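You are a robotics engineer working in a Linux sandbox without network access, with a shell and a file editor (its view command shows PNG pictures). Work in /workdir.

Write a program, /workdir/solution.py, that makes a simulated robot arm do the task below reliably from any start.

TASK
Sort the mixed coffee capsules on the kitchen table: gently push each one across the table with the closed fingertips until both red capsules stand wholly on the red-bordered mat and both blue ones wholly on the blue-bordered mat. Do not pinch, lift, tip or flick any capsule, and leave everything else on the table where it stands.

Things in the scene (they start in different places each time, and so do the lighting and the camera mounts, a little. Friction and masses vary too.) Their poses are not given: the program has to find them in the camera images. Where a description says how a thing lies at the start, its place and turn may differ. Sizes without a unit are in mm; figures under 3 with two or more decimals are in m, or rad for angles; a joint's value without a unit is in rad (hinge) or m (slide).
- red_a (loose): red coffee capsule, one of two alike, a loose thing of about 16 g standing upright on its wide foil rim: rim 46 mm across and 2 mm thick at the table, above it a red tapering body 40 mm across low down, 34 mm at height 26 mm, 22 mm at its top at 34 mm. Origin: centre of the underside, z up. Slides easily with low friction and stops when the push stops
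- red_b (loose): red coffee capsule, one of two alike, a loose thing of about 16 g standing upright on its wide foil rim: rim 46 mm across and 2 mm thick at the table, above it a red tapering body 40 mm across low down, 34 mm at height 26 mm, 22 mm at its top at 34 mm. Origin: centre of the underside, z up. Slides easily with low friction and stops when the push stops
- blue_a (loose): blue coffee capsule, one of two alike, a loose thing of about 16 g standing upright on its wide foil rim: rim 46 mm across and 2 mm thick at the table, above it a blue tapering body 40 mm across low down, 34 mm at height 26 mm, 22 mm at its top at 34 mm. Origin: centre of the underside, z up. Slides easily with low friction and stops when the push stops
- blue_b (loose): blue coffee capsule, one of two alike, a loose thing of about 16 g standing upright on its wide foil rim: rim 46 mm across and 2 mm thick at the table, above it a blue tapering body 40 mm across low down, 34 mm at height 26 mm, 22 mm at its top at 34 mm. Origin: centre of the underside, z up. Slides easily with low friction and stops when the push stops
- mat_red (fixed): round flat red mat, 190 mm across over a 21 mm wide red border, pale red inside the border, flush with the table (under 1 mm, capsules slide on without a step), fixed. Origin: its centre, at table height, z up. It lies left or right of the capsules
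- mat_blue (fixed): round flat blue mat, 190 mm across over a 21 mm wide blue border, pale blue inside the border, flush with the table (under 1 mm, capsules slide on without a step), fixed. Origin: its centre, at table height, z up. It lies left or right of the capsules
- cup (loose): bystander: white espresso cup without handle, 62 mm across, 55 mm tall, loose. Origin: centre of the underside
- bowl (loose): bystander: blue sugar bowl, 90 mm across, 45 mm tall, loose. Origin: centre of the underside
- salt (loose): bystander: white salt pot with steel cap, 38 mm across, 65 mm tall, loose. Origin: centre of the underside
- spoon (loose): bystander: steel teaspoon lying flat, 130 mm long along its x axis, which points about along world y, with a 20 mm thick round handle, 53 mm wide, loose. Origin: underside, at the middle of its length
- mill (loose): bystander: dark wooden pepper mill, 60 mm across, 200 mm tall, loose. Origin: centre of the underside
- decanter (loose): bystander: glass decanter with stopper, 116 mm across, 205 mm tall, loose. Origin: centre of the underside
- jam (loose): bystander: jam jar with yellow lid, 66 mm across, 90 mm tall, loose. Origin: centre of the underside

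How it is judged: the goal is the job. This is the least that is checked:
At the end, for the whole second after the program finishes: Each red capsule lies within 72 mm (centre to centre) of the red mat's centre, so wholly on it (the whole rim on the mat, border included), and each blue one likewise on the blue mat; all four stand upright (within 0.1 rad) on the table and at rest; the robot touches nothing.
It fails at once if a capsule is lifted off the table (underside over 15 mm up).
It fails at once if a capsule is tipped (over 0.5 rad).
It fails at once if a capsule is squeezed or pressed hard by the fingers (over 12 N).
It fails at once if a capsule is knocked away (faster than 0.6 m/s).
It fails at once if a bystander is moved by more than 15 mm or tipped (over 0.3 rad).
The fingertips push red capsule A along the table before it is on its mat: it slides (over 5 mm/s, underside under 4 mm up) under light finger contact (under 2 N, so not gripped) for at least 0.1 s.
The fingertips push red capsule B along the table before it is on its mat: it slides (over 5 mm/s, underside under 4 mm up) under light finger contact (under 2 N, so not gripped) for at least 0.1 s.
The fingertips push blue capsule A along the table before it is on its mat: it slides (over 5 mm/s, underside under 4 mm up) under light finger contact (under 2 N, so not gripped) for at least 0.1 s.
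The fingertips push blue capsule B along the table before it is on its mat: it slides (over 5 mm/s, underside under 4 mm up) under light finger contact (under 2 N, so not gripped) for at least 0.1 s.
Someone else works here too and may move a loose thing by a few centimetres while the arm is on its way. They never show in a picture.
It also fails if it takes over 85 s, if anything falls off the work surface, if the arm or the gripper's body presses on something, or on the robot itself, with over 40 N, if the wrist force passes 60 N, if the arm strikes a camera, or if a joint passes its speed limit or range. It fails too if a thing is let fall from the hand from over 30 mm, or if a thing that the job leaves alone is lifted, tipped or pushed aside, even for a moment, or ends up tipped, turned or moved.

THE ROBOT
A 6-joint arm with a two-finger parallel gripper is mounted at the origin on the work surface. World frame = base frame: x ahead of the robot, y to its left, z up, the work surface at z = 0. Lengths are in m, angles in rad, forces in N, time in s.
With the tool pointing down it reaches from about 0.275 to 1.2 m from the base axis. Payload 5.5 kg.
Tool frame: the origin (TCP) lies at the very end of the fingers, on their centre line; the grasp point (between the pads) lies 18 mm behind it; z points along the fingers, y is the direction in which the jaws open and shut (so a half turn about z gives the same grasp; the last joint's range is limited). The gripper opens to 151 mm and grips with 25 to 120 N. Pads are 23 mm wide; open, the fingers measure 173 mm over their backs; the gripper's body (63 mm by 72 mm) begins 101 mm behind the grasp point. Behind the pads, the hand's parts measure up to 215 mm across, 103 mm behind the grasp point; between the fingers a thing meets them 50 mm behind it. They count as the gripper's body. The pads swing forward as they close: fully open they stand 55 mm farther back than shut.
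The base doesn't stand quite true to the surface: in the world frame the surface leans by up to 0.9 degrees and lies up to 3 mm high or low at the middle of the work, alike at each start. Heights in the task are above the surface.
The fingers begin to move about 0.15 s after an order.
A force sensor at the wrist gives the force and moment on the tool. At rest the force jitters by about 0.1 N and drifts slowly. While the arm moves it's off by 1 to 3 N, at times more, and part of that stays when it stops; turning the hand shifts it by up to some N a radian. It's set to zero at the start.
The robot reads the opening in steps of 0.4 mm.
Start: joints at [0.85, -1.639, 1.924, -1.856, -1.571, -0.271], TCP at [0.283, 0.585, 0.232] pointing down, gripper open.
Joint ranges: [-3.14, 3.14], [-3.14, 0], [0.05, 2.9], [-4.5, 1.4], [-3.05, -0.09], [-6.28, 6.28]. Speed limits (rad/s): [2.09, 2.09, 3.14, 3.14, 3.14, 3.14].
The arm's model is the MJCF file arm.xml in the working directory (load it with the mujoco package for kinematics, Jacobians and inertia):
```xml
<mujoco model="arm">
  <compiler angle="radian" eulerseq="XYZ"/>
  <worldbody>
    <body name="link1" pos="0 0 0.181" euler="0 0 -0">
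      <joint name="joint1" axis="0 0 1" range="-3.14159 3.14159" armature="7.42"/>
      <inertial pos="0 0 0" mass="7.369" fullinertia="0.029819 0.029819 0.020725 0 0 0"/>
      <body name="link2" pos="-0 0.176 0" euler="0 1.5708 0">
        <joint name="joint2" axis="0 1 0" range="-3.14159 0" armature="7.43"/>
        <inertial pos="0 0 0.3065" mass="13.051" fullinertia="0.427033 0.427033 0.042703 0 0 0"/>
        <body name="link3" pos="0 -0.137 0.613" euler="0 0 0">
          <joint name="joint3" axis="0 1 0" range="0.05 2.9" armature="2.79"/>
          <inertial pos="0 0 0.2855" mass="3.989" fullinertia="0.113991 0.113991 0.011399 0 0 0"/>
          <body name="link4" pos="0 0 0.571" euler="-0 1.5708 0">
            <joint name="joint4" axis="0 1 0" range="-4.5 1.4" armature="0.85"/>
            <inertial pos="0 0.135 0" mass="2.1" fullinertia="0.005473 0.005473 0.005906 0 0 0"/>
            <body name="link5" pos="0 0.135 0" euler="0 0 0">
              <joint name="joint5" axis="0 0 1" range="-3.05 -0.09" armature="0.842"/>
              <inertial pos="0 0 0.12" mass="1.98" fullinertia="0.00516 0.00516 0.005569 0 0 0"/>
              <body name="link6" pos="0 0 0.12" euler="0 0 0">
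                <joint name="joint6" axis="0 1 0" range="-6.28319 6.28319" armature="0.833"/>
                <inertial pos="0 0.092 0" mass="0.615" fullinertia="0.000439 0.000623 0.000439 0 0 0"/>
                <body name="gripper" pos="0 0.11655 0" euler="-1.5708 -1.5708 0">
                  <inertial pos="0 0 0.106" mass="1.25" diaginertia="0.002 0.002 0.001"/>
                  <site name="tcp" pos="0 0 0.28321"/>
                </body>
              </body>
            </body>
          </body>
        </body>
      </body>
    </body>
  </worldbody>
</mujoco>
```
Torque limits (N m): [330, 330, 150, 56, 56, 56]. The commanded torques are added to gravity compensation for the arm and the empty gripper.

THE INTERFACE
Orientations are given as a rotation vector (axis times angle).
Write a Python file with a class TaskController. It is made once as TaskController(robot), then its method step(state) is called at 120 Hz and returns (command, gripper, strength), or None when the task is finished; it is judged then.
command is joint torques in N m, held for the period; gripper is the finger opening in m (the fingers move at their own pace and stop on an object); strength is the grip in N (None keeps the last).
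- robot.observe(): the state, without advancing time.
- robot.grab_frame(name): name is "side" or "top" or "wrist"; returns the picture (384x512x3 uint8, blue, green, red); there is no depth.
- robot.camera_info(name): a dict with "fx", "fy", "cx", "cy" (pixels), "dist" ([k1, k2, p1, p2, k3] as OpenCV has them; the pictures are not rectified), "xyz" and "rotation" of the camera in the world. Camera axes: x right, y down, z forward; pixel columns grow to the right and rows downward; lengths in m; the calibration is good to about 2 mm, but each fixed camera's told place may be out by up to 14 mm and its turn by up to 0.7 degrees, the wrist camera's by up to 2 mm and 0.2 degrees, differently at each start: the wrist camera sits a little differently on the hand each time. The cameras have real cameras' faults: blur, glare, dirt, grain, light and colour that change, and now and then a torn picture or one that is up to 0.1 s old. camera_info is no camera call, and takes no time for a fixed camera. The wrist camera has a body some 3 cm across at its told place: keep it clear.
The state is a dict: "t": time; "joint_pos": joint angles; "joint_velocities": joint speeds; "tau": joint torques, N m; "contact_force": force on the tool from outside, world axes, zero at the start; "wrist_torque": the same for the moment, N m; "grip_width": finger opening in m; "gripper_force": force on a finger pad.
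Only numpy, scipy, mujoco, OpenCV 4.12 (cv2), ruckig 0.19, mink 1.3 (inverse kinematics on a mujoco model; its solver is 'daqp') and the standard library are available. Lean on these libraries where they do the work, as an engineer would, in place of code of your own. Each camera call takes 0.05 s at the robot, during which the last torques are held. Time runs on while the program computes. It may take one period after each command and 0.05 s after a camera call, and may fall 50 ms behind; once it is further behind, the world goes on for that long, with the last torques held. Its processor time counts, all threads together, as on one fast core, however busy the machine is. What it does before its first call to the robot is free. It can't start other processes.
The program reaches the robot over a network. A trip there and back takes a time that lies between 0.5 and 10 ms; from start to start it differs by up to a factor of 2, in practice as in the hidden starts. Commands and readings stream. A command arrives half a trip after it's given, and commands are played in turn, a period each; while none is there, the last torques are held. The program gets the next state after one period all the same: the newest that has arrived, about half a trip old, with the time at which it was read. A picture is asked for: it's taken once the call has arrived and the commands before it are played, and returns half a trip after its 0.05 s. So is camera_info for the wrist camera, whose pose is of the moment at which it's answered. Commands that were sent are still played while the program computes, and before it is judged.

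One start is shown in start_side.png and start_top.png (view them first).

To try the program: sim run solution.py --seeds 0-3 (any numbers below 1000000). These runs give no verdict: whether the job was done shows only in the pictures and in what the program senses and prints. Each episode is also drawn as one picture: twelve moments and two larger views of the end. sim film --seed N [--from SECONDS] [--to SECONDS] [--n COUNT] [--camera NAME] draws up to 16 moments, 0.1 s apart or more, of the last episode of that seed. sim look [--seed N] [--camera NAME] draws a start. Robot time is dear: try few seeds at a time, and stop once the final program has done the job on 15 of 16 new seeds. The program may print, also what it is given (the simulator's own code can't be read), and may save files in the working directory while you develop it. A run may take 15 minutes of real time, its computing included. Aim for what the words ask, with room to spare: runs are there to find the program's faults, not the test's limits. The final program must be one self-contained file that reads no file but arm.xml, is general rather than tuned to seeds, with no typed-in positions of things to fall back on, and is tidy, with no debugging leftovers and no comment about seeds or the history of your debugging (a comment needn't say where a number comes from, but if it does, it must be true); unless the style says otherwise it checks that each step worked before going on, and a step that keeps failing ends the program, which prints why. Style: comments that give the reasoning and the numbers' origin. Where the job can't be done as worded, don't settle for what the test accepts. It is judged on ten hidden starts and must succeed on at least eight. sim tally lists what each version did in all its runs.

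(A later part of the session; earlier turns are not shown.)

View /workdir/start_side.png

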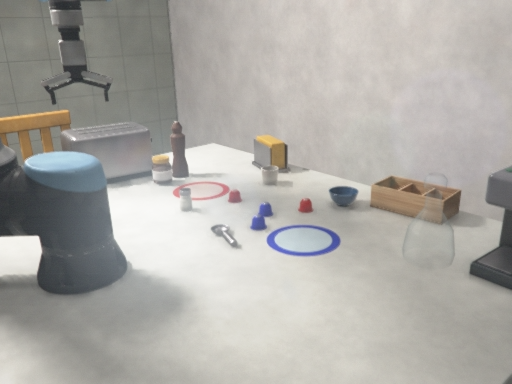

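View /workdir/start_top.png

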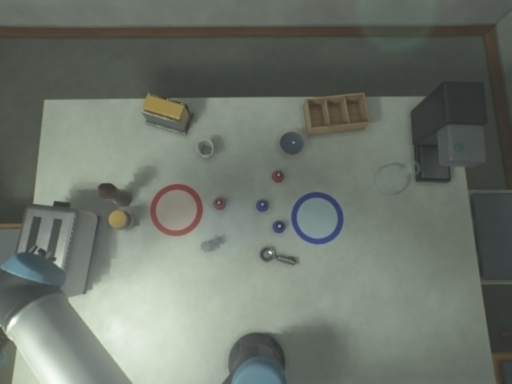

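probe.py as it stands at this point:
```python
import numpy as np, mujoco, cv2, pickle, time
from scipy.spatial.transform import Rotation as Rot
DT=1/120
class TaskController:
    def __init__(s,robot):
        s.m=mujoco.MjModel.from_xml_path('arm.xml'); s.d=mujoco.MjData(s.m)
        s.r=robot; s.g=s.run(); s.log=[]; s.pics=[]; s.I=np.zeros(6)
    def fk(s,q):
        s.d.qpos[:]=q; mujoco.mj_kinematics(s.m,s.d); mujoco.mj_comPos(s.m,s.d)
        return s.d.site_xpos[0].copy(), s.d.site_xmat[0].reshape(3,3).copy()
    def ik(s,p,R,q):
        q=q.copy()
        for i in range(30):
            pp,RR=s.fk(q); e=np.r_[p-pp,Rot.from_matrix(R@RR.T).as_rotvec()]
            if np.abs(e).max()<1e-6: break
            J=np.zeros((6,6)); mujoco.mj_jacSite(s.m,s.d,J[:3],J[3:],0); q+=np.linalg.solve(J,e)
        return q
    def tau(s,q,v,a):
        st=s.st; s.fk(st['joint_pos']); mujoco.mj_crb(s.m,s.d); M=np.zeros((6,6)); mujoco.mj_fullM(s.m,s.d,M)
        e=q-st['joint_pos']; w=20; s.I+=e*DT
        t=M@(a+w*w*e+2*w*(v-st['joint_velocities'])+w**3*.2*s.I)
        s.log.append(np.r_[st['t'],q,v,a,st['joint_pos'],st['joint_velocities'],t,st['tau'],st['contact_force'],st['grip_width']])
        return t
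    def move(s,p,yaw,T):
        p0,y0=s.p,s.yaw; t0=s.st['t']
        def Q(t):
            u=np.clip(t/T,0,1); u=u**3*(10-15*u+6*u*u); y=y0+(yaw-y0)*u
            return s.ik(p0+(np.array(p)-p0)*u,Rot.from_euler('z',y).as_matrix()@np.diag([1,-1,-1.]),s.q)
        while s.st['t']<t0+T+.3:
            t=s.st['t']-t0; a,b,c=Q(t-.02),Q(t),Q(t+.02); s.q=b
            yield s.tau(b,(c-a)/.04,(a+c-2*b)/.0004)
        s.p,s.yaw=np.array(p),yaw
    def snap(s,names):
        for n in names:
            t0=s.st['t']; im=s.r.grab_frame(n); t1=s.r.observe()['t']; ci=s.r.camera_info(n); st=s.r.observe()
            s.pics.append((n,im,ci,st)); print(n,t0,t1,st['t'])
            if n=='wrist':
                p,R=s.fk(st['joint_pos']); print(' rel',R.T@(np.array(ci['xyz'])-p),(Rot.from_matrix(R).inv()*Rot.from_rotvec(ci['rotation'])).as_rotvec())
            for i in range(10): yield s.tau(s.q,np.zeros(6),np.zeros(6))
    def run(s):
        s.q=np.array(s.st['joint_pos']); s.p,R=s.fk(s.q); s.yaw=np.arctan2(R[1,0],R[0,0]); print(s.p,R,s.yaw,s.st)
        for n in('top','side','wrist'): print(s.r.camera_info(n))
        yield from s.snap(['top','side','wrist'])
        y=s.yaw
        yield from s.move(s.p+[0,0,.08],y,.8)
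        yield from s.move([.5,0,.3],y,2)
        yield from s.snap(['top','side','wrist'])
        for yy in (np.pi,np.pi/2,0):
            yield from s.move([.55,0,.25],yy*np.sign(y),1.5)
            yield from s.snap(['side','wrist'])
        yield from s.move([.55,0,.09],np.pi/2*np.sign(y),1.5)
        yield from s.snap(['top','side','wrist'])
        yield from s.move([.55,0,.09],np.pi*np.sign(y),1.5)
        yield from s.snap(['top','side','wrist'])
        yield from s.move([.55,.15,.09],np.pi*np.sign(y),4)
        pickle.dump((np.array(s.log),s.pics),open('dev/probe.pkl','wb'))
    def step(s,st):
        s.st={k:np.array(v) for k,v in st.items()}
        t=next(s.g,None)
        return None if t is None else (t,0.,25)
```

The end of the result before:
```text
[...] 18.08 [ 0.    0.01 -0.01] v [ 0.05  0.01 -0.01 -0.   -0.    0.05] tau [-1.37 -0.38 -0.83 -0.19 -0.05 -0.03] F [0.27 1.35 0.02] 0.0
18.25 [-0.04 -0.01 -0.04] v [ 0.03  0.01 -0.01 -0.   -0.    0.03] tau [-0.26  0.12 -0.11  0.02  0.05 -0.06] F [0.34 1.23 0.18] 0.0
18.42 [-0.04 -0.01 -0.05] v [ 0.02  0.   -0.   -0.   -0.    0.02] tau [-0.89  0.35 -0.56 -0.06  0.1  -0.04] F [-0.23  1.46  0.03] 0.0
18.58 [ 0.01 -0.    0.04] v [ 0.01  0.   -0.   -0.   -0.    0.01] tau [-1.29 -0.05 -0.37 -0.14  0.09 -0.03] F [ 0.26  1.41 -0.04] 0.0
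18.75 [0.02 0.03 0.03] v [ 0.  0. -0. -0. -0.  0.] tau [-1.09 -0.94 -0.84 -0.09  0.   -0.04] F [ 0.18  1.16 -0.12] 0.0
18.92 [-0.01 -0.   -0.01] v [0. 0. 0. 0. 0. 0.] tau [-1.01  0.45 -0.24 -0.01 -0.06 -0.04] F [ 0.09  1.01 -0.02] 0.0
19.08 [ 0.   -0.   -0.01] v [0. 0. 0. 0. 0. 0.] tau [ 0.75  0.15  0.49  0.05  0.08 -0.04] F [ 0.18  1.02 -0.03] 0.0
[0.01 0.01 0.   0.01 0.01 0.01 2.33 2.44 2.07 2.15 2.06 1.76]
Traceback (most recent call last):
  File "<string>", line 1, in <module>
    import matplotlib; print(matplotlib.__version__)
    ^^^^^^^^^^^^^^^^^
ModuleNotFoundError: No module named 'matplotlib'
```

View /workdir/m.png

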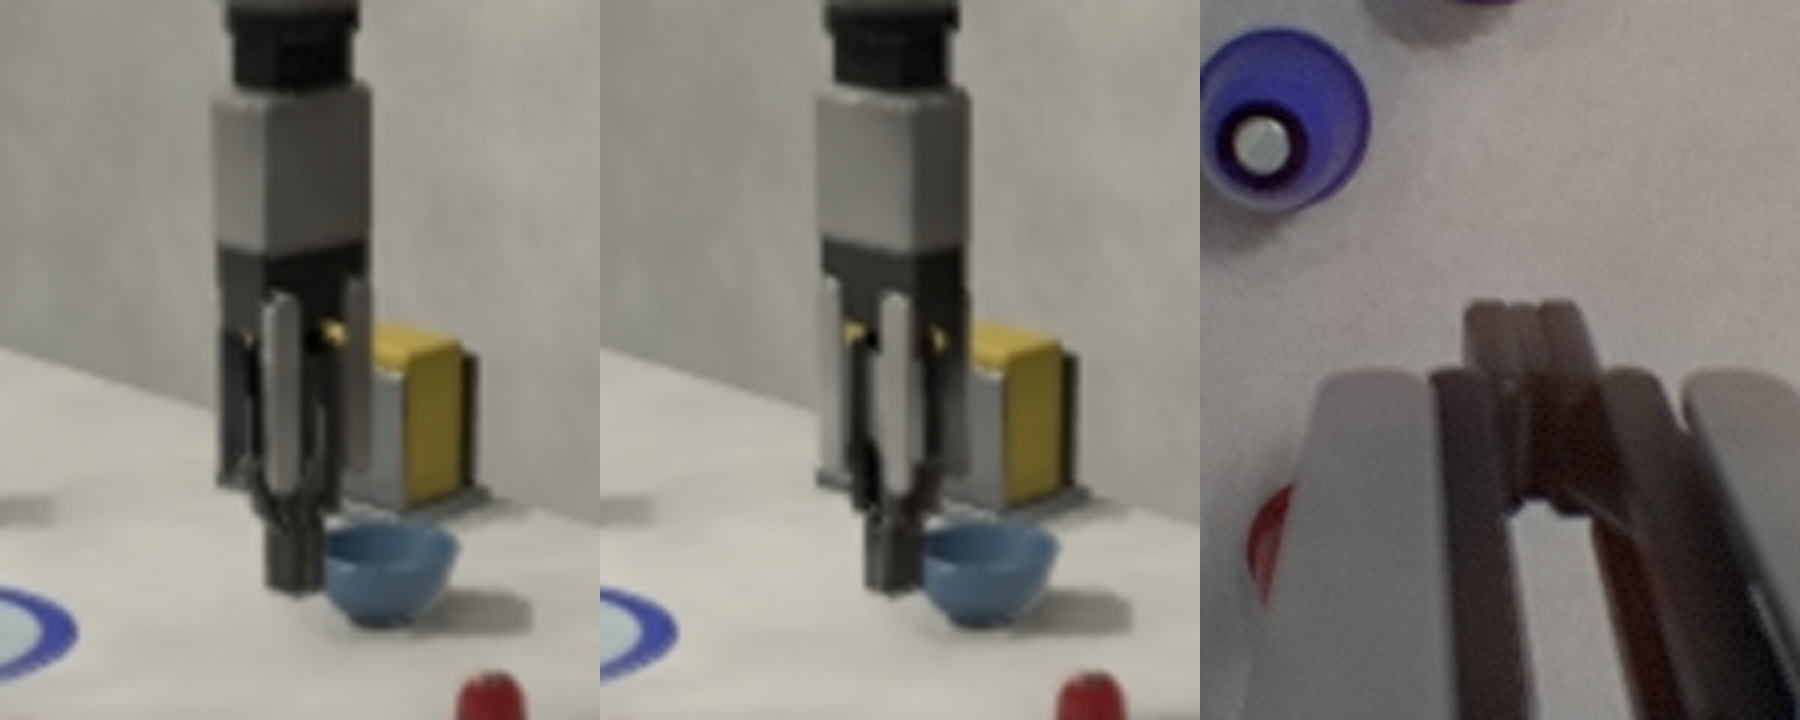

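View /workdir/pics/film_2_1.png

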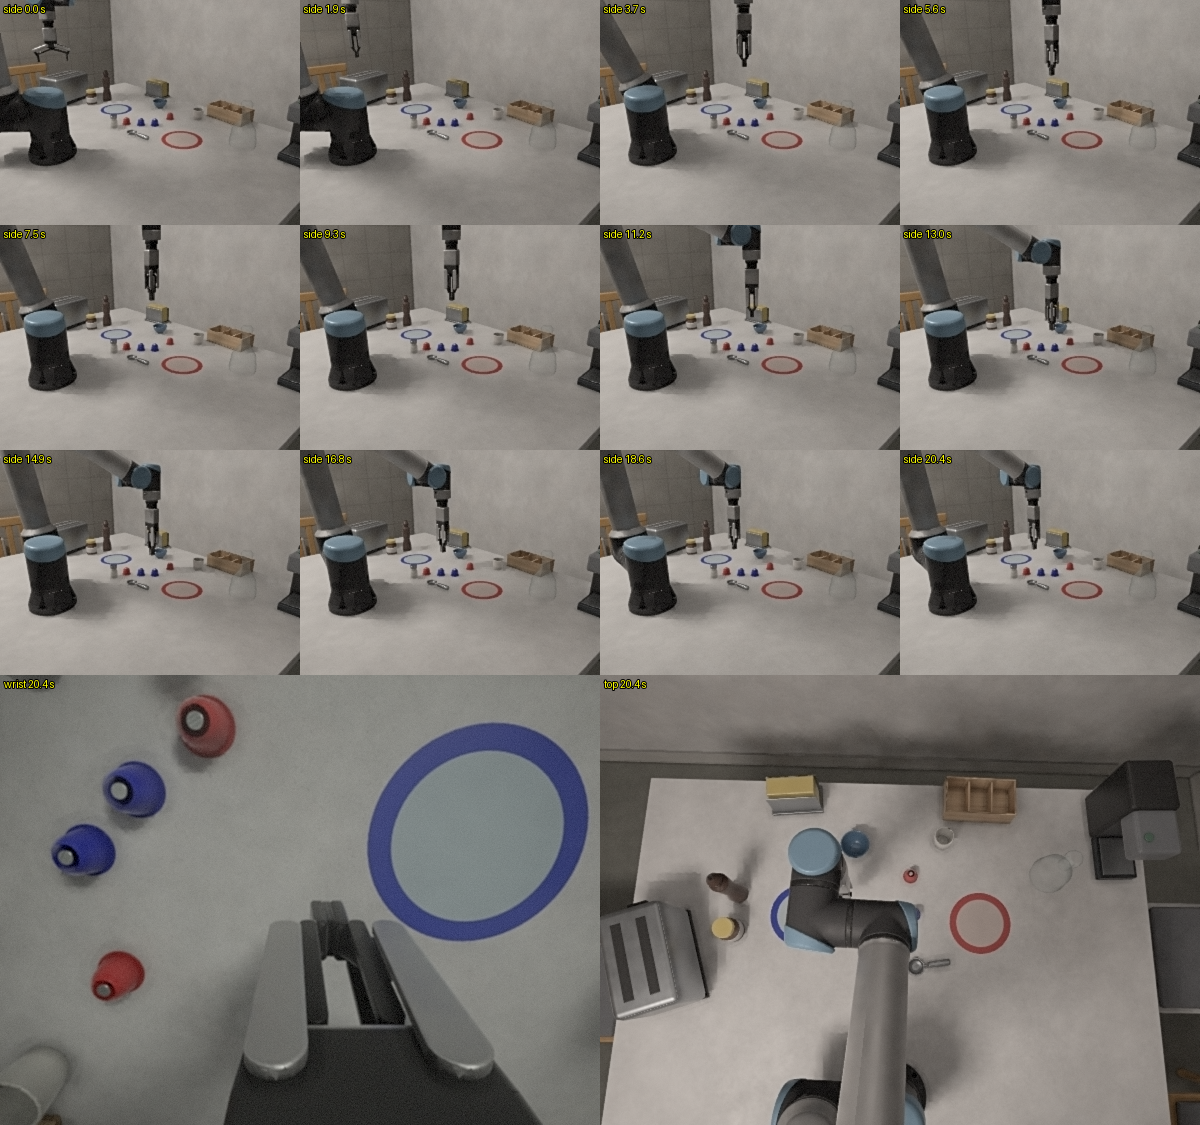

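```bash
cd /workdir; python - <<'E'
s=open('probe.py').read()
i=s.index("        for n in('top','side','wrist'): print"); j=s.index("    def step")
s=s[:i]+'''        yield from s.snap(['top'])
        h=np.pi/2
        yield from s.move(s.p+[0,0,.06],s.yaw,.5)
        for p,y,T in [([.57,.15,.28],h,1.7),([.57,0,.28],h,.7),([.57,-.15,.28],h,.7),([.57,-.3,.28],h,.7),([.45,-.1,.13],h,1),([.68,-.1,.13],h,.9),([.6,.1,.13],-h,2.3),([.45,.1,.09],-h,.8)]:
            yield from s.move(p,y,T)
            yield from s.snap(['wrist'])
        import glob
        pickle.dump(s.pics,open('dev/s%.0f.pkl'%(time.time()*1000),'wb'))
'''+s[j:]
s=s.replace("; print(n,t0,t1,st['t'])","").replace("; print(s.p,R,s.yaw,s.st)","").replace("if n=='wrist':","if 0:").replace("T+.3","T+.12").replace("range(10)","range(2)")
open('probe.py','w').write(s)
E
sim run probe.py --seeds 2-7; ls dev; python -c "
import pickle,cv2,numpy as np,glob
F=sorted(glob.glob('dev/s*.pkl'))
cv2.imwrite('m.png',np.vstack([np.hstack([pickle.load(open(f,'rb'))[k][1] for k in (2,3,5,7)]) for f in F]))"
```

View /workdir/m.png

```text
seed 2: ran (12.33 s)
  peaks (forces smoothed over 0.04 s; joint_speed as a share of its limit): {'wrist_N': 3.18, 'joint_speed': 0.88}; upsets: ['red_a was moved 19 mm at 10.3 s']
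seed 3: ran (12.33 s)
  peaks (forces smoothed over 0.04 s; joint_speed as a share of its limit): {'wrist_N': 3.2, 'joint_speed': 0.88}; upsets: ['red_a was moved 25 mm at 3.7 s']
seed 4: ran (12.33 s)
  peaks (forces smoothed over 0.04 s; joint_speed as a share of its limit): {'wrist_N': 3.2, 'joint_speed': 0.88}
seed 5: ran (12.33 s)
  peaks (forces smoothed over 0.04 s; joint_speed as a share of its limit): {'wrist_N': 3.21, 'joint_speed': 0.88}
seed 6: ran (12.33 s)
  peaks (forces smoothed over 0.04 s; joint_speed as a share of its limit): {'wrist_N': 3.19, 'joint_speed': 0.88}
seed 7: ran (12.33 s)
  peaks (forces smoothed over 0.04 s; joint_speed as a share of its limit): {'wrist_N': 3.18, 'joint_speed': 0.88}
seed 2 drawn, picture: /workdir/pics/film_8_2.png
seed 3 drawn, picture: /workdir/pics/film_8_3.png
seed 4 drawn, picture: /workdir/pics/film_8_4.png
seed 5 drawn, picture: /workdir/pics/film_8_5.png
seed 6 drawn, picture: /workdir/pics/film_8_6.png
seed 7 drawn, picture: /workdir/pics/film_8_7.png
6 run
a.py
probe.pkl
s1799219702464.pkl
s1799219703047.pkl
s1799219703146.pkl
s1799219704616.pkl
s1799219718262.pkl
s1799219719698.pkl
```

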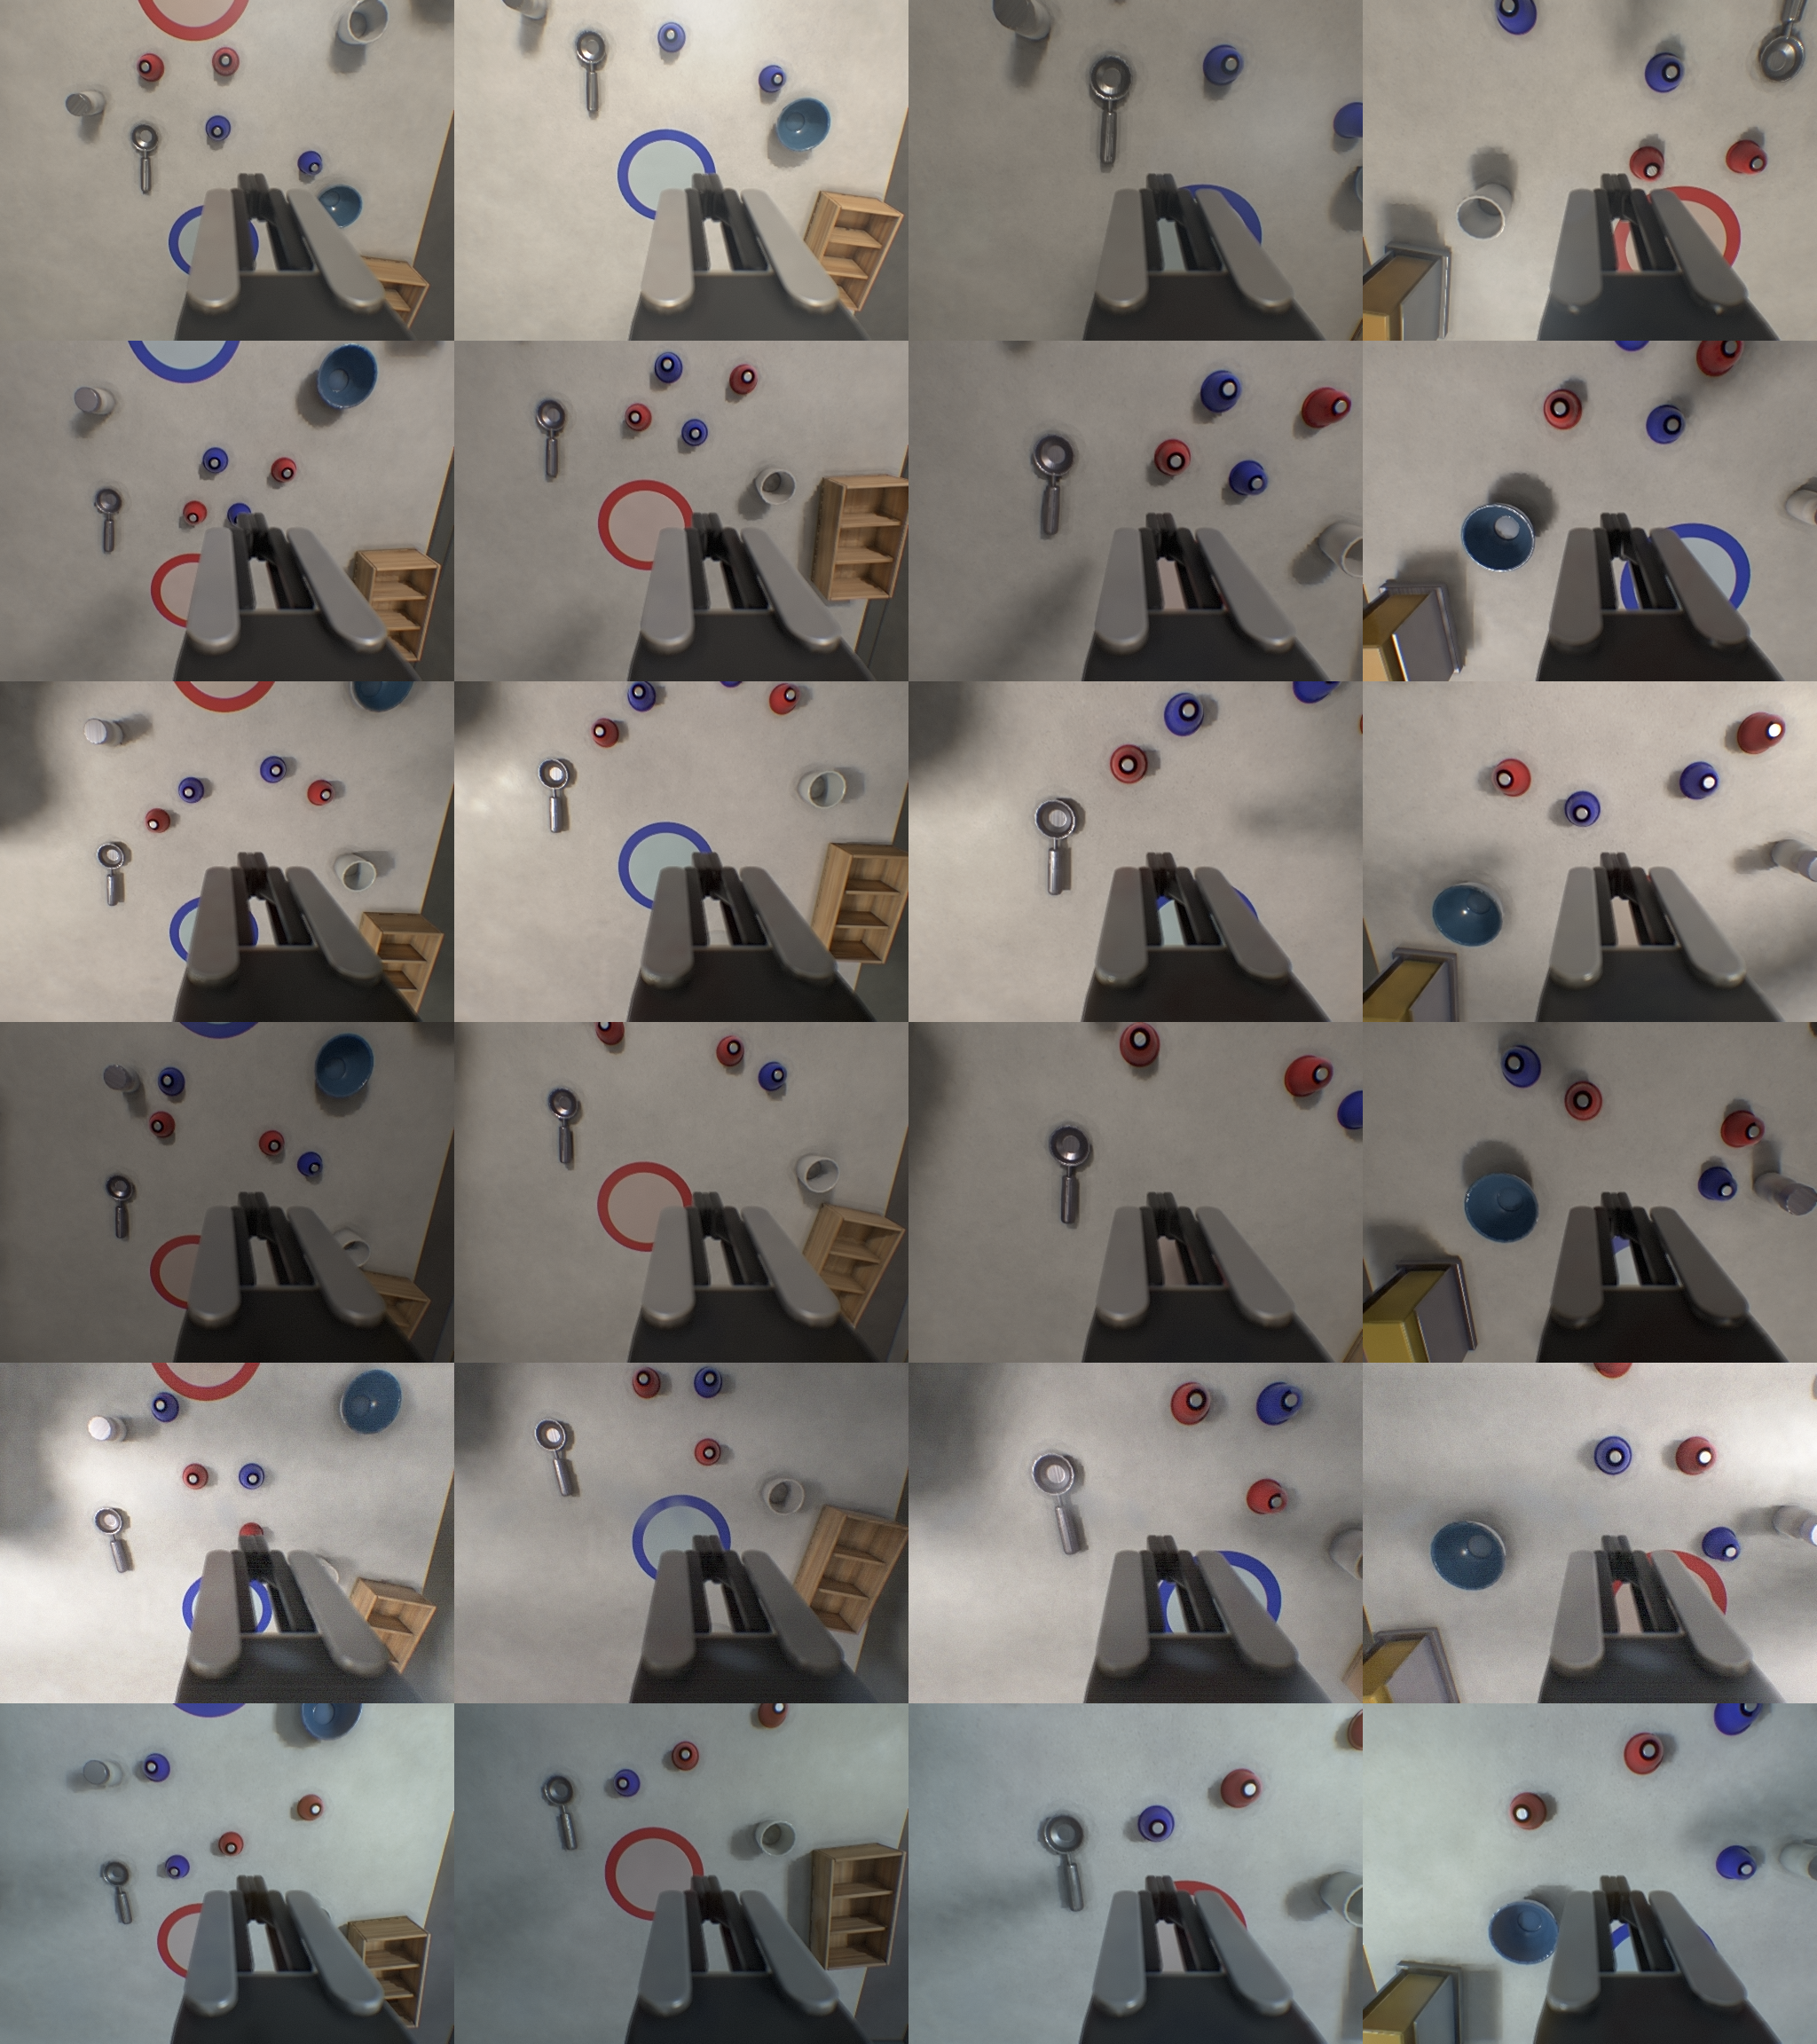

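```bash
cd /workdir; cat > dev/b.py <<'E'
import pickle,cv2,numpy as np,glob,mujoco,time
from scipy.spatial.transform import Rotation as Rot
np.set_printoptions(precision=3,suppress=True,linewidth=200)
m=mujoco.MjModel.from_xml_path('arm.xml'); d=mujoco.MjData(m)
def fk(q):
    d.qpos[:]=q; mujoco.mj_kinematics(m,d); return d.site_xpos[0].copy(),d.site_xmat[0].reshape(3,3).copy()
class V:
    def __init__(s,n,im,ci,st):
        s.K=np.array([[ci['fx'],0,ci['cx']],[0,ci['fy'],ci['cy']],[0,0,1]]); s.im=cv2.undistort(im,s.K,np.array(ci['dist']))
        s.c=np.array(ci['xyz']); s.R=Rot.from_rotvec(ci['rotation']).as_matrix(); s.P=s.K@s.R.T@np.c_[np.eye(3),-s.c]
        s.tp,s.tR=fk(st['joint_pos'])
    def proj(s,X):
        u=np.c_[X,np.ones(len(X))]@s.P.T; return u[:,:2]/u[:,2:]
    def rect(s,o,sz,px,z):
        H=s.P@np.array([[px,0,o[0]],[0,px,o[1]],[0,0,z],[0,0,1]])
        return cv2.warpPerspective(s.im,H,sz,flags=cv2.INTER_LINEAR|cv2.WARP_INVERSE_MAP)
def load():
    return [[V(*p) for p in pickle.load(open(f,'rb'))] for f in sorted(glob.glob('dev/s*.pkl'))]
if __name__=='__main__':
    S=load()
    out=[]
    for vs in S:
        v=vs[5]; print(v.tR.T@(v.c-v.tp),Rot.from_matrix(v.tR.T@v.R).as_rotvec())
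        im=cv2.resize(v.im,None,fx=1.3,fy=1.3)
        for (hx,hy,z0,z1),col in [((.0115,.011,0,.045),(0,255,0)),((.016,.025,.045,.06),(0,255,255)),((.02,.04,.055,.12),(0,0,255)),((.032,.038,.119,.19),(255,0,0))]:
            X=np.array([[a*hx,b*hy,-z] for a in(-1,1) for b in(-1,1) for z in(z0,z1)])@v.tR.T+v.tp
            cv2.polylines(im,[cv2.convexHull((v.proj(X)*1.3).astype(np.int32))],True,col,1)
        out.append(im)
    cv2.imwrite('m.png',np.vstack([np.hstack(out[:3]),np.hstack(out[3:])]))
    o=(.28,-.42)
    cv2.imwrite('m2.png',np.vstack([np.hstack([vs[k].rect(o,(400,560),.0015,0) for k in range(5)]) for vs in S[:3]]))
E
python dev/b.py
```

View /workdir/m.png

View /workdir/m2.png

```text
[ 0.085 -0.019 -0.221] [-0.254 -0.255  1.557]
[ 0.085 -0.019 -0.221] [-0.254 -0.255  1.557]
[ 0.085 -0.019 -0.221] [-0.254 -0.255  1.557]
[ 0.085 -0.019 -0.221] [-0.254 -0.255  1.557]
[ 0.085 -0.019 -0.221] [-0.254 -0.255  1.557]
[ 0.085 -0.019 -0.221] [-0.254 -0.255  1.557]
```

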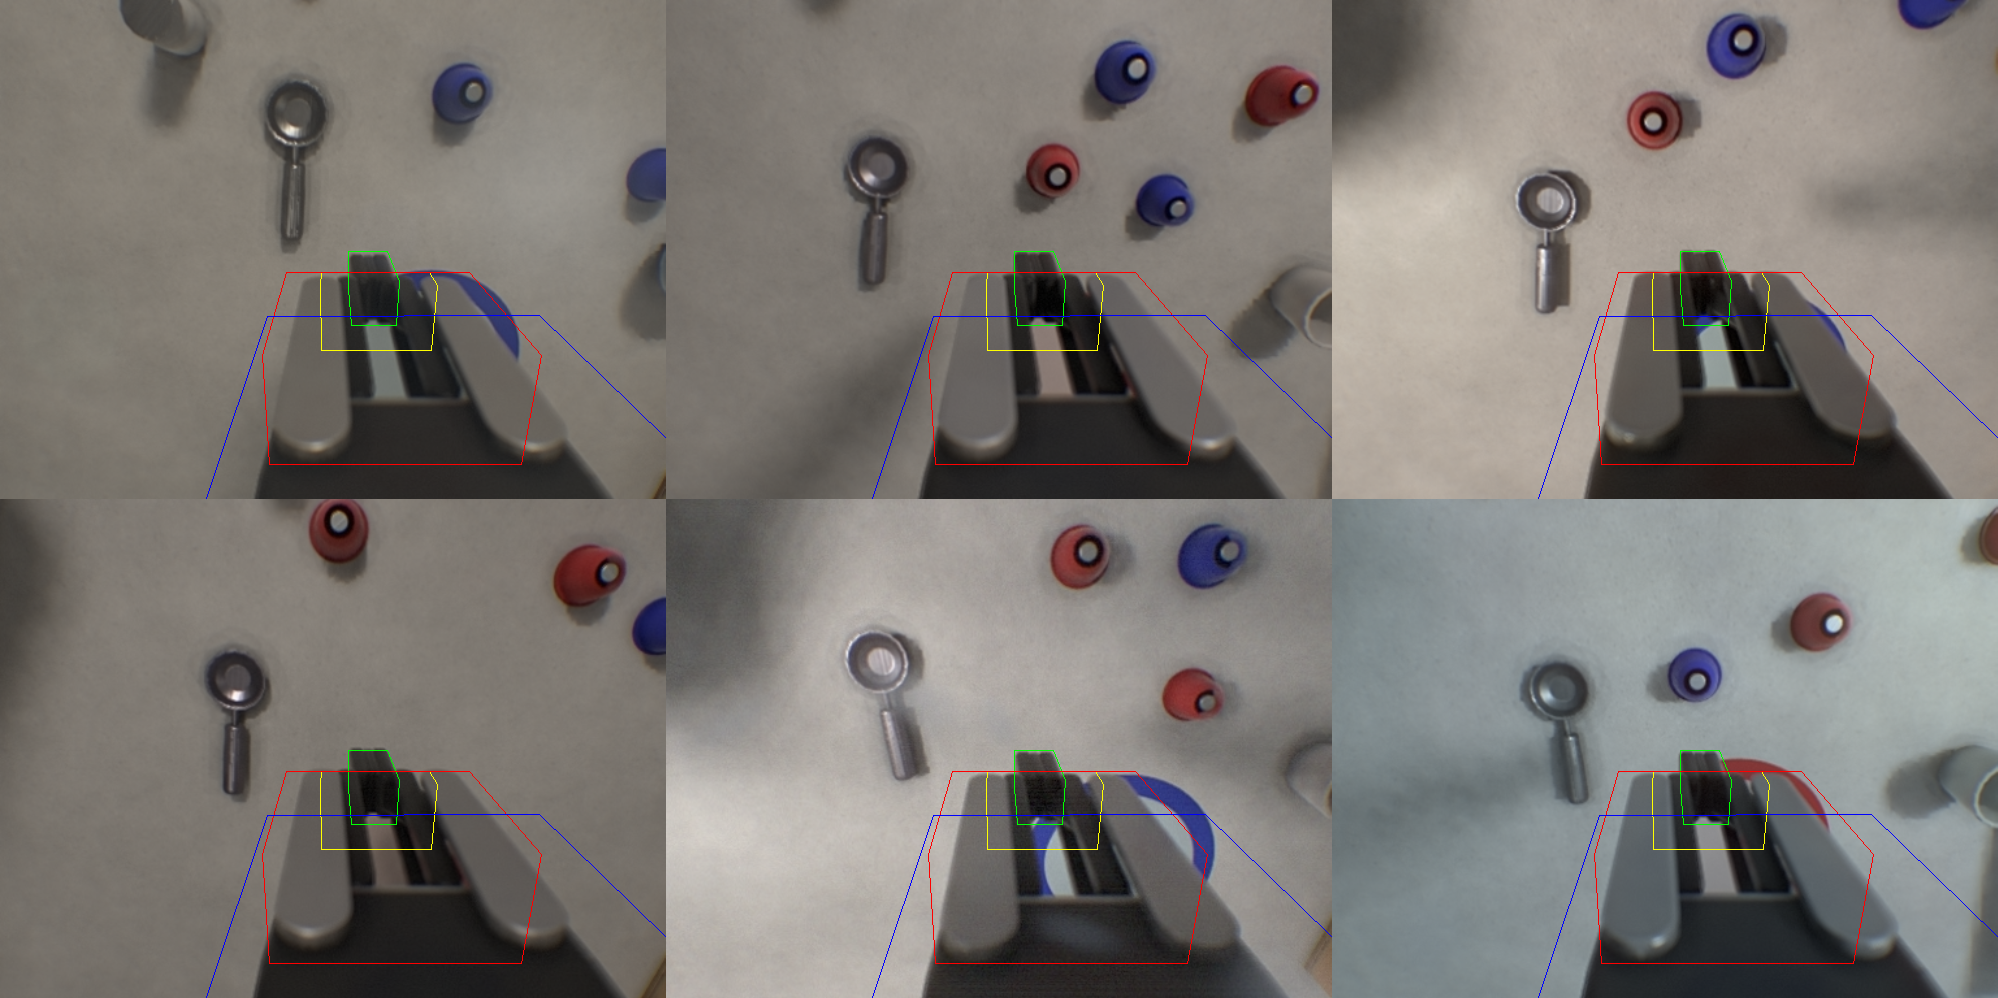

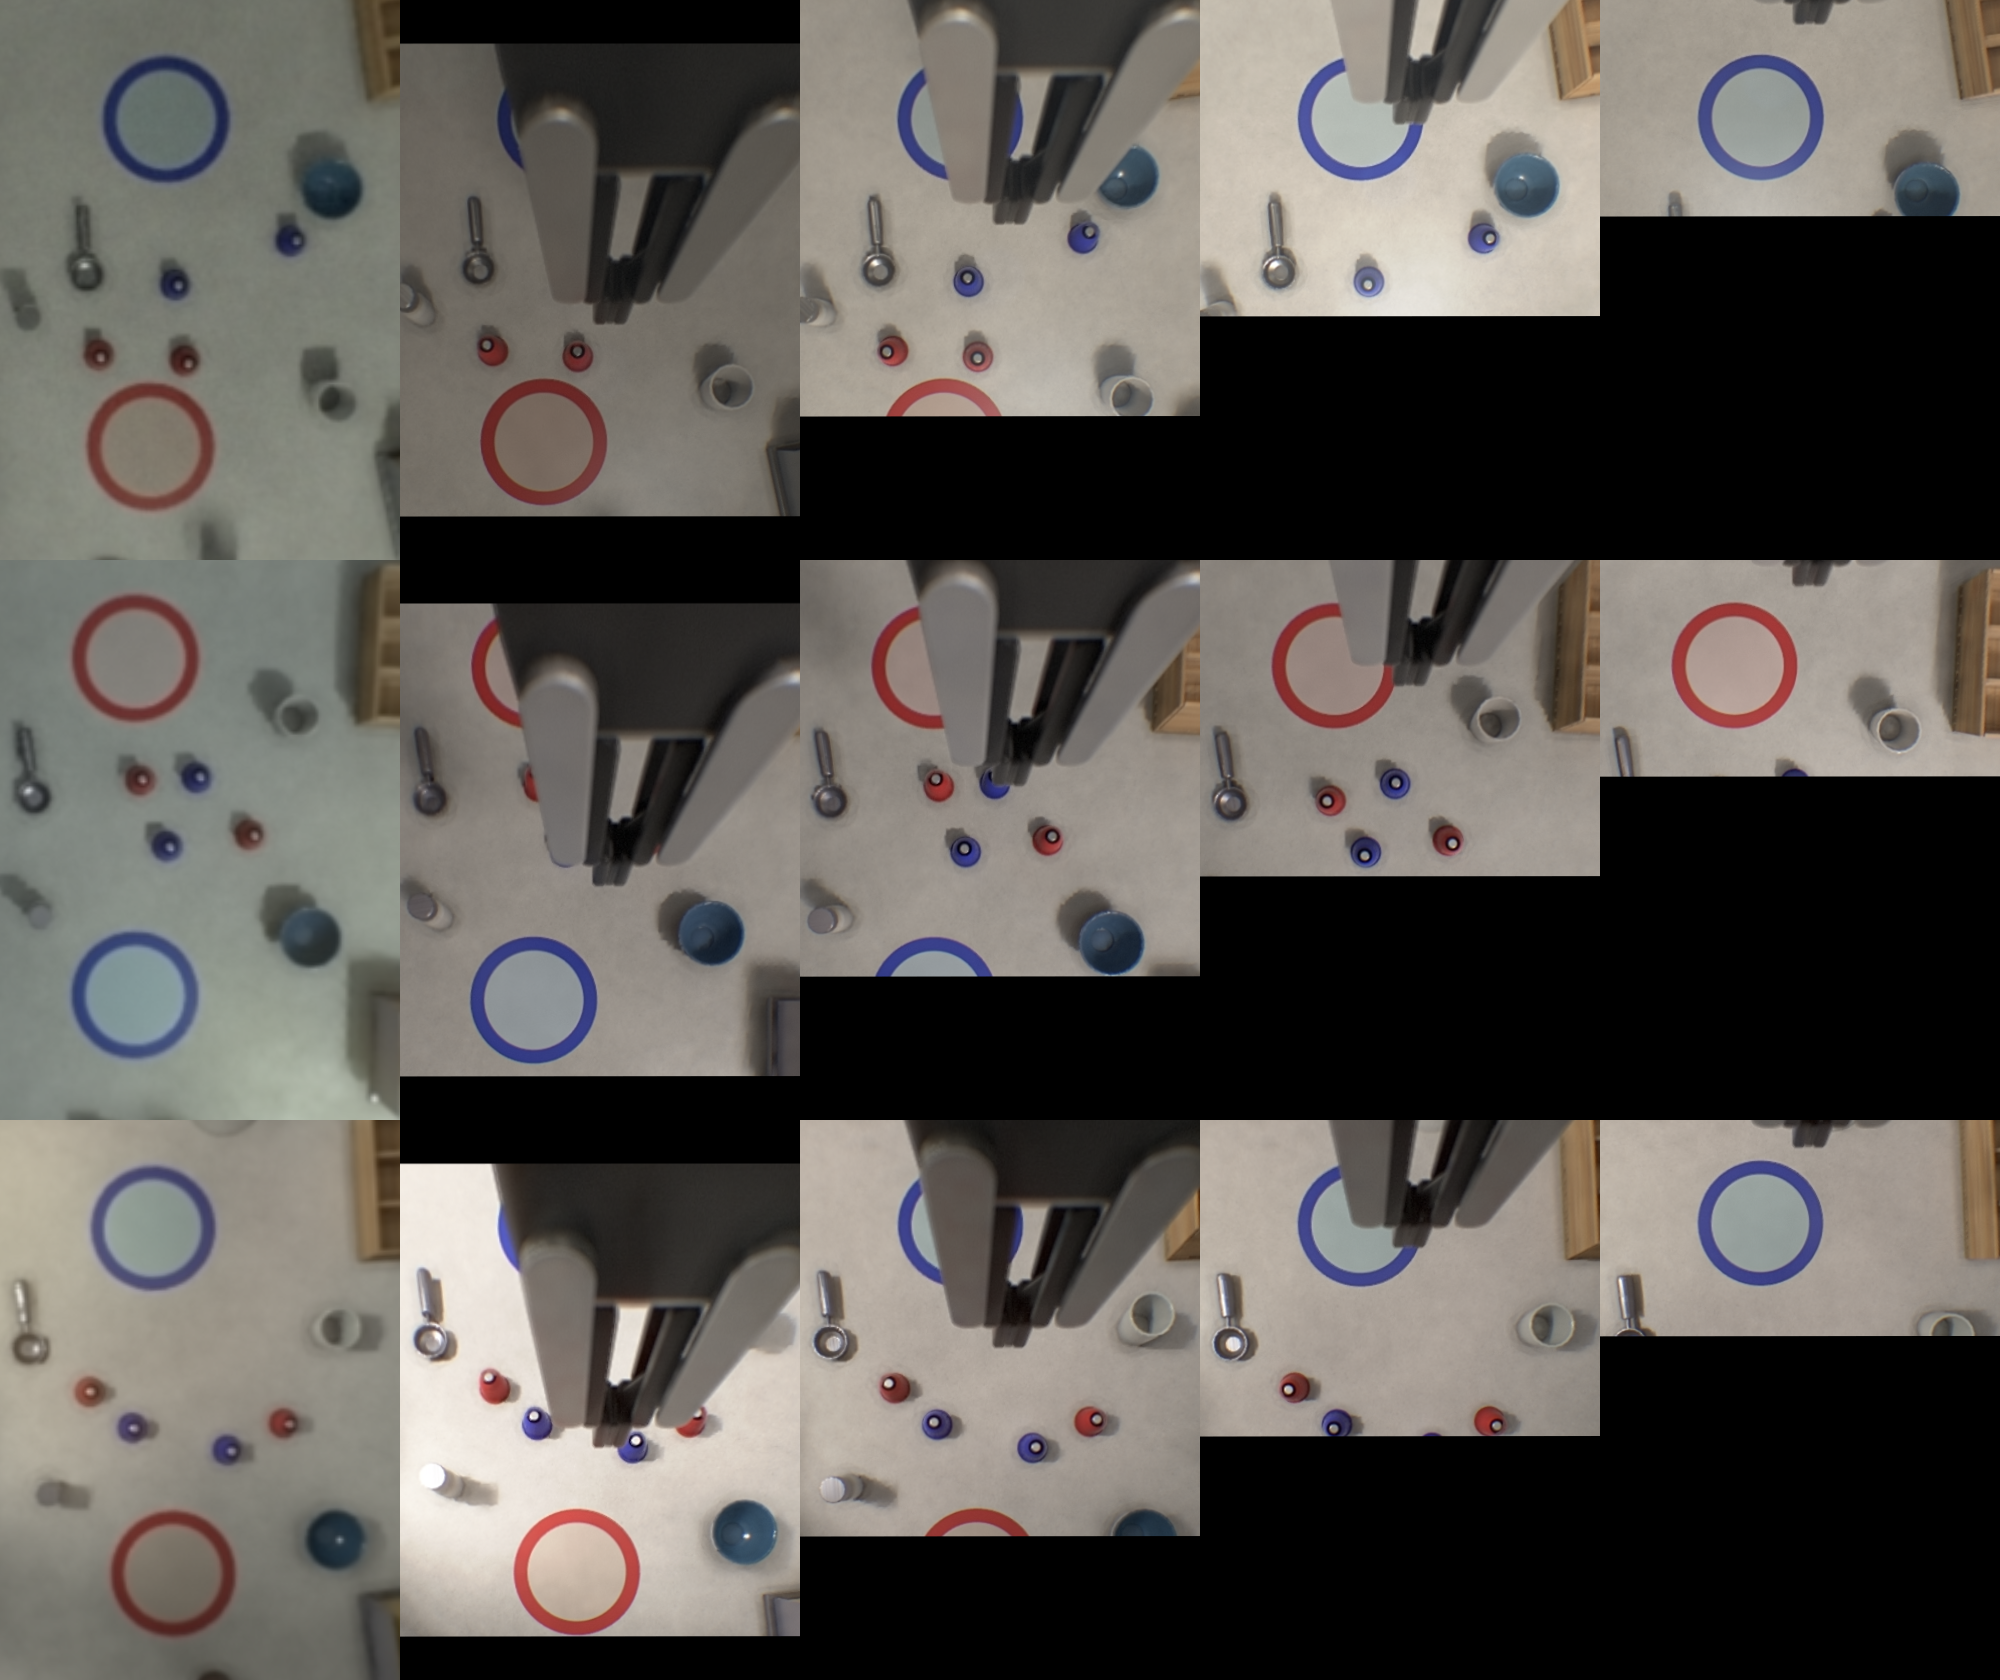

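```bash
cd /workdir; cat > dev/c.py <<'E'
import sys; sys.path.insert(0,'dev')
from b import *
S=load()
def hand(v):
    m=np.full(v.im.shape[:2],255,np.uint8)
    for hx,hy,z0,z1 in [(.014,.014,0,.045),(.022,.043,.05,.13),(.032,.038,.119,.19)]:
        X=np.array([[a*hx,b*hy,-z] for a in(-1,1) for b in(-1,1) for z in(z0,z1)])@v.tR.T+v.tp
        cv2.fillConvexPoly(m,cv2.convexHull(v.proj(X).astype(np.int32)),0)
    return m
def field(v,o,sz,px,z,eps=.012):
    H=v.P@np.array([[px,0,o[0]],[0,px,o[1]],[0,0,z],[0,0,1]])
    g=np.log(v.im.astype(np.float32).mean(2)+10)
    g=cv2.warpPerspective(g,H,sz,flags=cv2.INTER_LINEAR|cv2.WARP_INVERSE_MAP)
    m=cv2.erode(cv2.warpPerspective(hand(v),H,sz,flags=cv2.INTER_NEAREST|cv2.WARP_INVERSE_MAP),np.ones((7,7)))/np.float32(255)
    g=cv2.GaussianBlur(g,(0,0),.8); gx=cv2.Sobel(g,-1,1,0)/8; gy=cv2.Sobel(g,-1,0,1)/8
    n=m/(gx*gx+gy*gy+eps**2)
    return (gx*gx-gy*gy)*n,2*gx*gy*n,m
def ring(F,r,px):
    n=int(r/px)+4; y,x=np.mgrid[-n:n+1,-n:n+1].astype(np.float32); w=np.exp(-.5*((np.hypot(x,y)-r/px)/.9)**2); w/=w.sum(); a=2*np.arctan2(y,x)
    f=lambda i,k:cv2.filter2D(i,-1,k,borderType=0)
    return f(F[0],w*np.cos(a))+f(F[1],w*np.sin(a)),f(F[2],w)
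px=.0015;o=np.array([.22,-.42]);sz=(460,560)
rows=[]
for vs in S:
    row=[]
    for name,r,z in [('salt',.017,.065),('cup',.030,.055),('bowl',.044,.045),('spoon',.025,.015),('cap',.0075,.034)]:
        R=[ring(field(v,o,sz,px,z),r,px) for v in vs[1:5]]
        sc=sum(a for a,b in R)/(sum(b for a,b in R)+.3)
        row.append(np.clip(sc*300,0,255)[::2,::2]); pk=[];s2=sc.copy()
        for k in range(5 if name=='cap' else 3):
            _,mx,_,l=cv2.minMaxLoc(s2); cv2.circle(s2,l,15,0,-1); pk.append((round(mx,2),*(o+px*np.array(l)).round(3).tolist()))
        best=[]
        c=np.array(pk[0][1:])
        for zz in z+np.arange(-.012,.013,.002):
            Fs=[field(v,c-.06,(120,120),.001,zz) for v in vs[1:]]
            for rr in r+np.arange(-.003,.004,.001):
                R=[ring(F,rr,.001) for F in Fs]; best.append(((sum(a for a,b in R)/(sum(b for a,b in R)+.3))[45:75,45:75].max(),zz,rr))
        print(name,pk,np.array(max(best)))
    rows.append(np.hstack(row))
cv2.imwrite('m.png',np.vstack(rows))
E
python dev/c.py
```

```text
salt [(0.58, 0.316, 0.051), (0.57, 0.544, 0.115), (0.54, 0.433, 0.106)] [0.592 0.063 0.017]
cup [(0.6, 0.751, 0.168), (0.41, 0.858, -0.309), (0.39, 0.842, -0.372)] [0.777 0.059 0.027]
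bowl [(0.68, 0.751, -0.136), (0.43, 0.854, 0.21), (0.38, 0.733, -0.171)] [0.791 0.045 0.042]
spoon [(0.73, 0.403, -0.007), (0.69, 0.546, 0.114), (0.68, 0.7, -0.063)] [0.759 0.009 0.023]
cap [(0.75, 0.42, 0.106), (0.72, 0.532, 0.003), (0.7, 0.547, 0.115), (0.62, 0.704, -0.062), (0.39, 0.908, -0.403)] [0.668 0.038 0.01 ]
salt [(0.63, 0.342, 0.118), (0.6, 0.57, -0.078), (0.53, 0.492, -0.058)] [0.681 0.063 0.017]
cup [(0.6, 0.706, -0.169), (0.43, 0.67, -0.212), (0.41, 0.907, -0.198)] [0.766 0.051 0.027]
bowl [(0.75, 0.728, 0.149), (0.43, 0.7, 0.123), (0.35, 0.871, -0.271)] [0.809 0.047 0.041]
spoon [(0.71, 0.331, -0.052), (0.69, 0.571, -0.084), (0.67, 0.528, 0.017)] [0.783 0.009 0.023]
cap [(0.78, 0.652, 0.0), (0.75, 0.529, 0.017), (0.6, 0.574, -0.085), (0.41, 0.908, -0.354), (0.4, 0.906, -0.216)] [0.844 0.034 0.01 ]
salt [(0.6, 0.616, 0.07), (0.52, 0.357, 0.129), (0.5, 0.495, 0.036)] [0.558 0.053 0.014]
cup [(0.61, 0.78, -0.106), (0.48, 0.704, 0.033), (0.48, 0.764, 0.188)] [0.759 0.049 0.028]
bowl [(0.79, 0.775, 0.201), (0.44, 0.768, -0.108), (0.4, 0.884, -0.249)] [0.842 0.047 0.044]
spoon [(0.72, 0.487, 0.038), (0.66, 0.626, 0.072), (0.65, 0.709, 0.033)] [0.824 0.003 0.023]
cap [(0.77, 0.484, 0.036), (0.69, 0.626, 0.07), (0.68, 0.421, -0.019), (0.62, 0.714, 0.029), (0.58, 0.784, 0.206)] [0.857 0.032 0.01 ]
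salt [(0.59, 0.384, 0.12), (0.54, 0.468, 0.118), (0.52, 0.685, -0.022)] [0.603 0.061 0.016]
cup [(0.59, 0.782, -0.183), (0.42, 0.841, -0.362), (0.41, 0.908, -0.384)] [0.732 0.051 0.028]
bowl [(0.72, 0.727, 0.138), (0.52, 0.726, 0.115), (0.31, 0.774, -0.172)] [0.802 0.043 0.041]
spoon [(0.72, 0.348, -0.064), (0.7, 0.628, 0.014), (0.7, 0.697, -0.024)] [0.845 0.009 0.022]
cap [(0.72, 0.628, 0.015), (0.68, 0.434, 0.048), (0.66, 0.457, 0.118), (0.59, 0.702, -0.021), (0.39, 0.396, 0.115)] [0.885 0.03  0.01 ]
salt [(0.6, 0.36, 0.105), (0.59, 0.584, -0.078), (0.52, 0.704, -0.15)] [0.626 0.069 0.016]
cup [(0.57, 0.72, -0.151), (0.47, 0.505, 0.026), (0.44, 0.595, 0.027)] [0.725 0.051 0.027]
bowl [(0.82, 0.768, 0.143), (0.4, 0.863, 0.315), (0.37, 0.745, 0.141)] [0.842 0.051 0.043]
spoon [(0.71, 0.594, -0.079), (0.7, 0.592, 0.029), (0.7, 0.495, 0.029)] [0.785 0.003 0.024]
cap [(0.78, 0.492, 0.027), (0.71, 0.592, 0.027), (0.69, 0.445, 0.141), (0.63, 0.592, -0.081), (0.48, 0.776, 0.144)] [0.843 0.034 0.006]
salt [(0.63, 0.354, 0.103), (0.53, 0.679, 0.053), (0.49, 0.694, -0.15)] [0.655 0.067 0.018]
cup [(0.55, 0.703, -0.151), (0.49, 0.674, 0.041), (0.46, 0.697, 0.18)] [0.807 0.053 0.027]
bowl [(0.71, 0.702, 0.192), (0.46, 0.66, 0.188), (0.37, 0.876, -0.363)] [0.791 0.049 0.041]
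spoon [(0.73, 0.691, 0.045), (0.69, 0.34, -0.072), (0.68, 0.554, -0.022)] [0.773 0.003 0.023]
cap [(0.77, 0.556, -0.021), (0.7, 0.694, 0.045), (0.69, 0.432, 0.108), (0.68, 0.457, -0.064), (0.39, 0.692, 0.2)] [0.836 0.03  0.01 ]
[ WARN:0@104.930] global loadsave.cpp:1063 imwrite_ Unsupported depth image for selected encoder is fallbacked to CV_8U.
```

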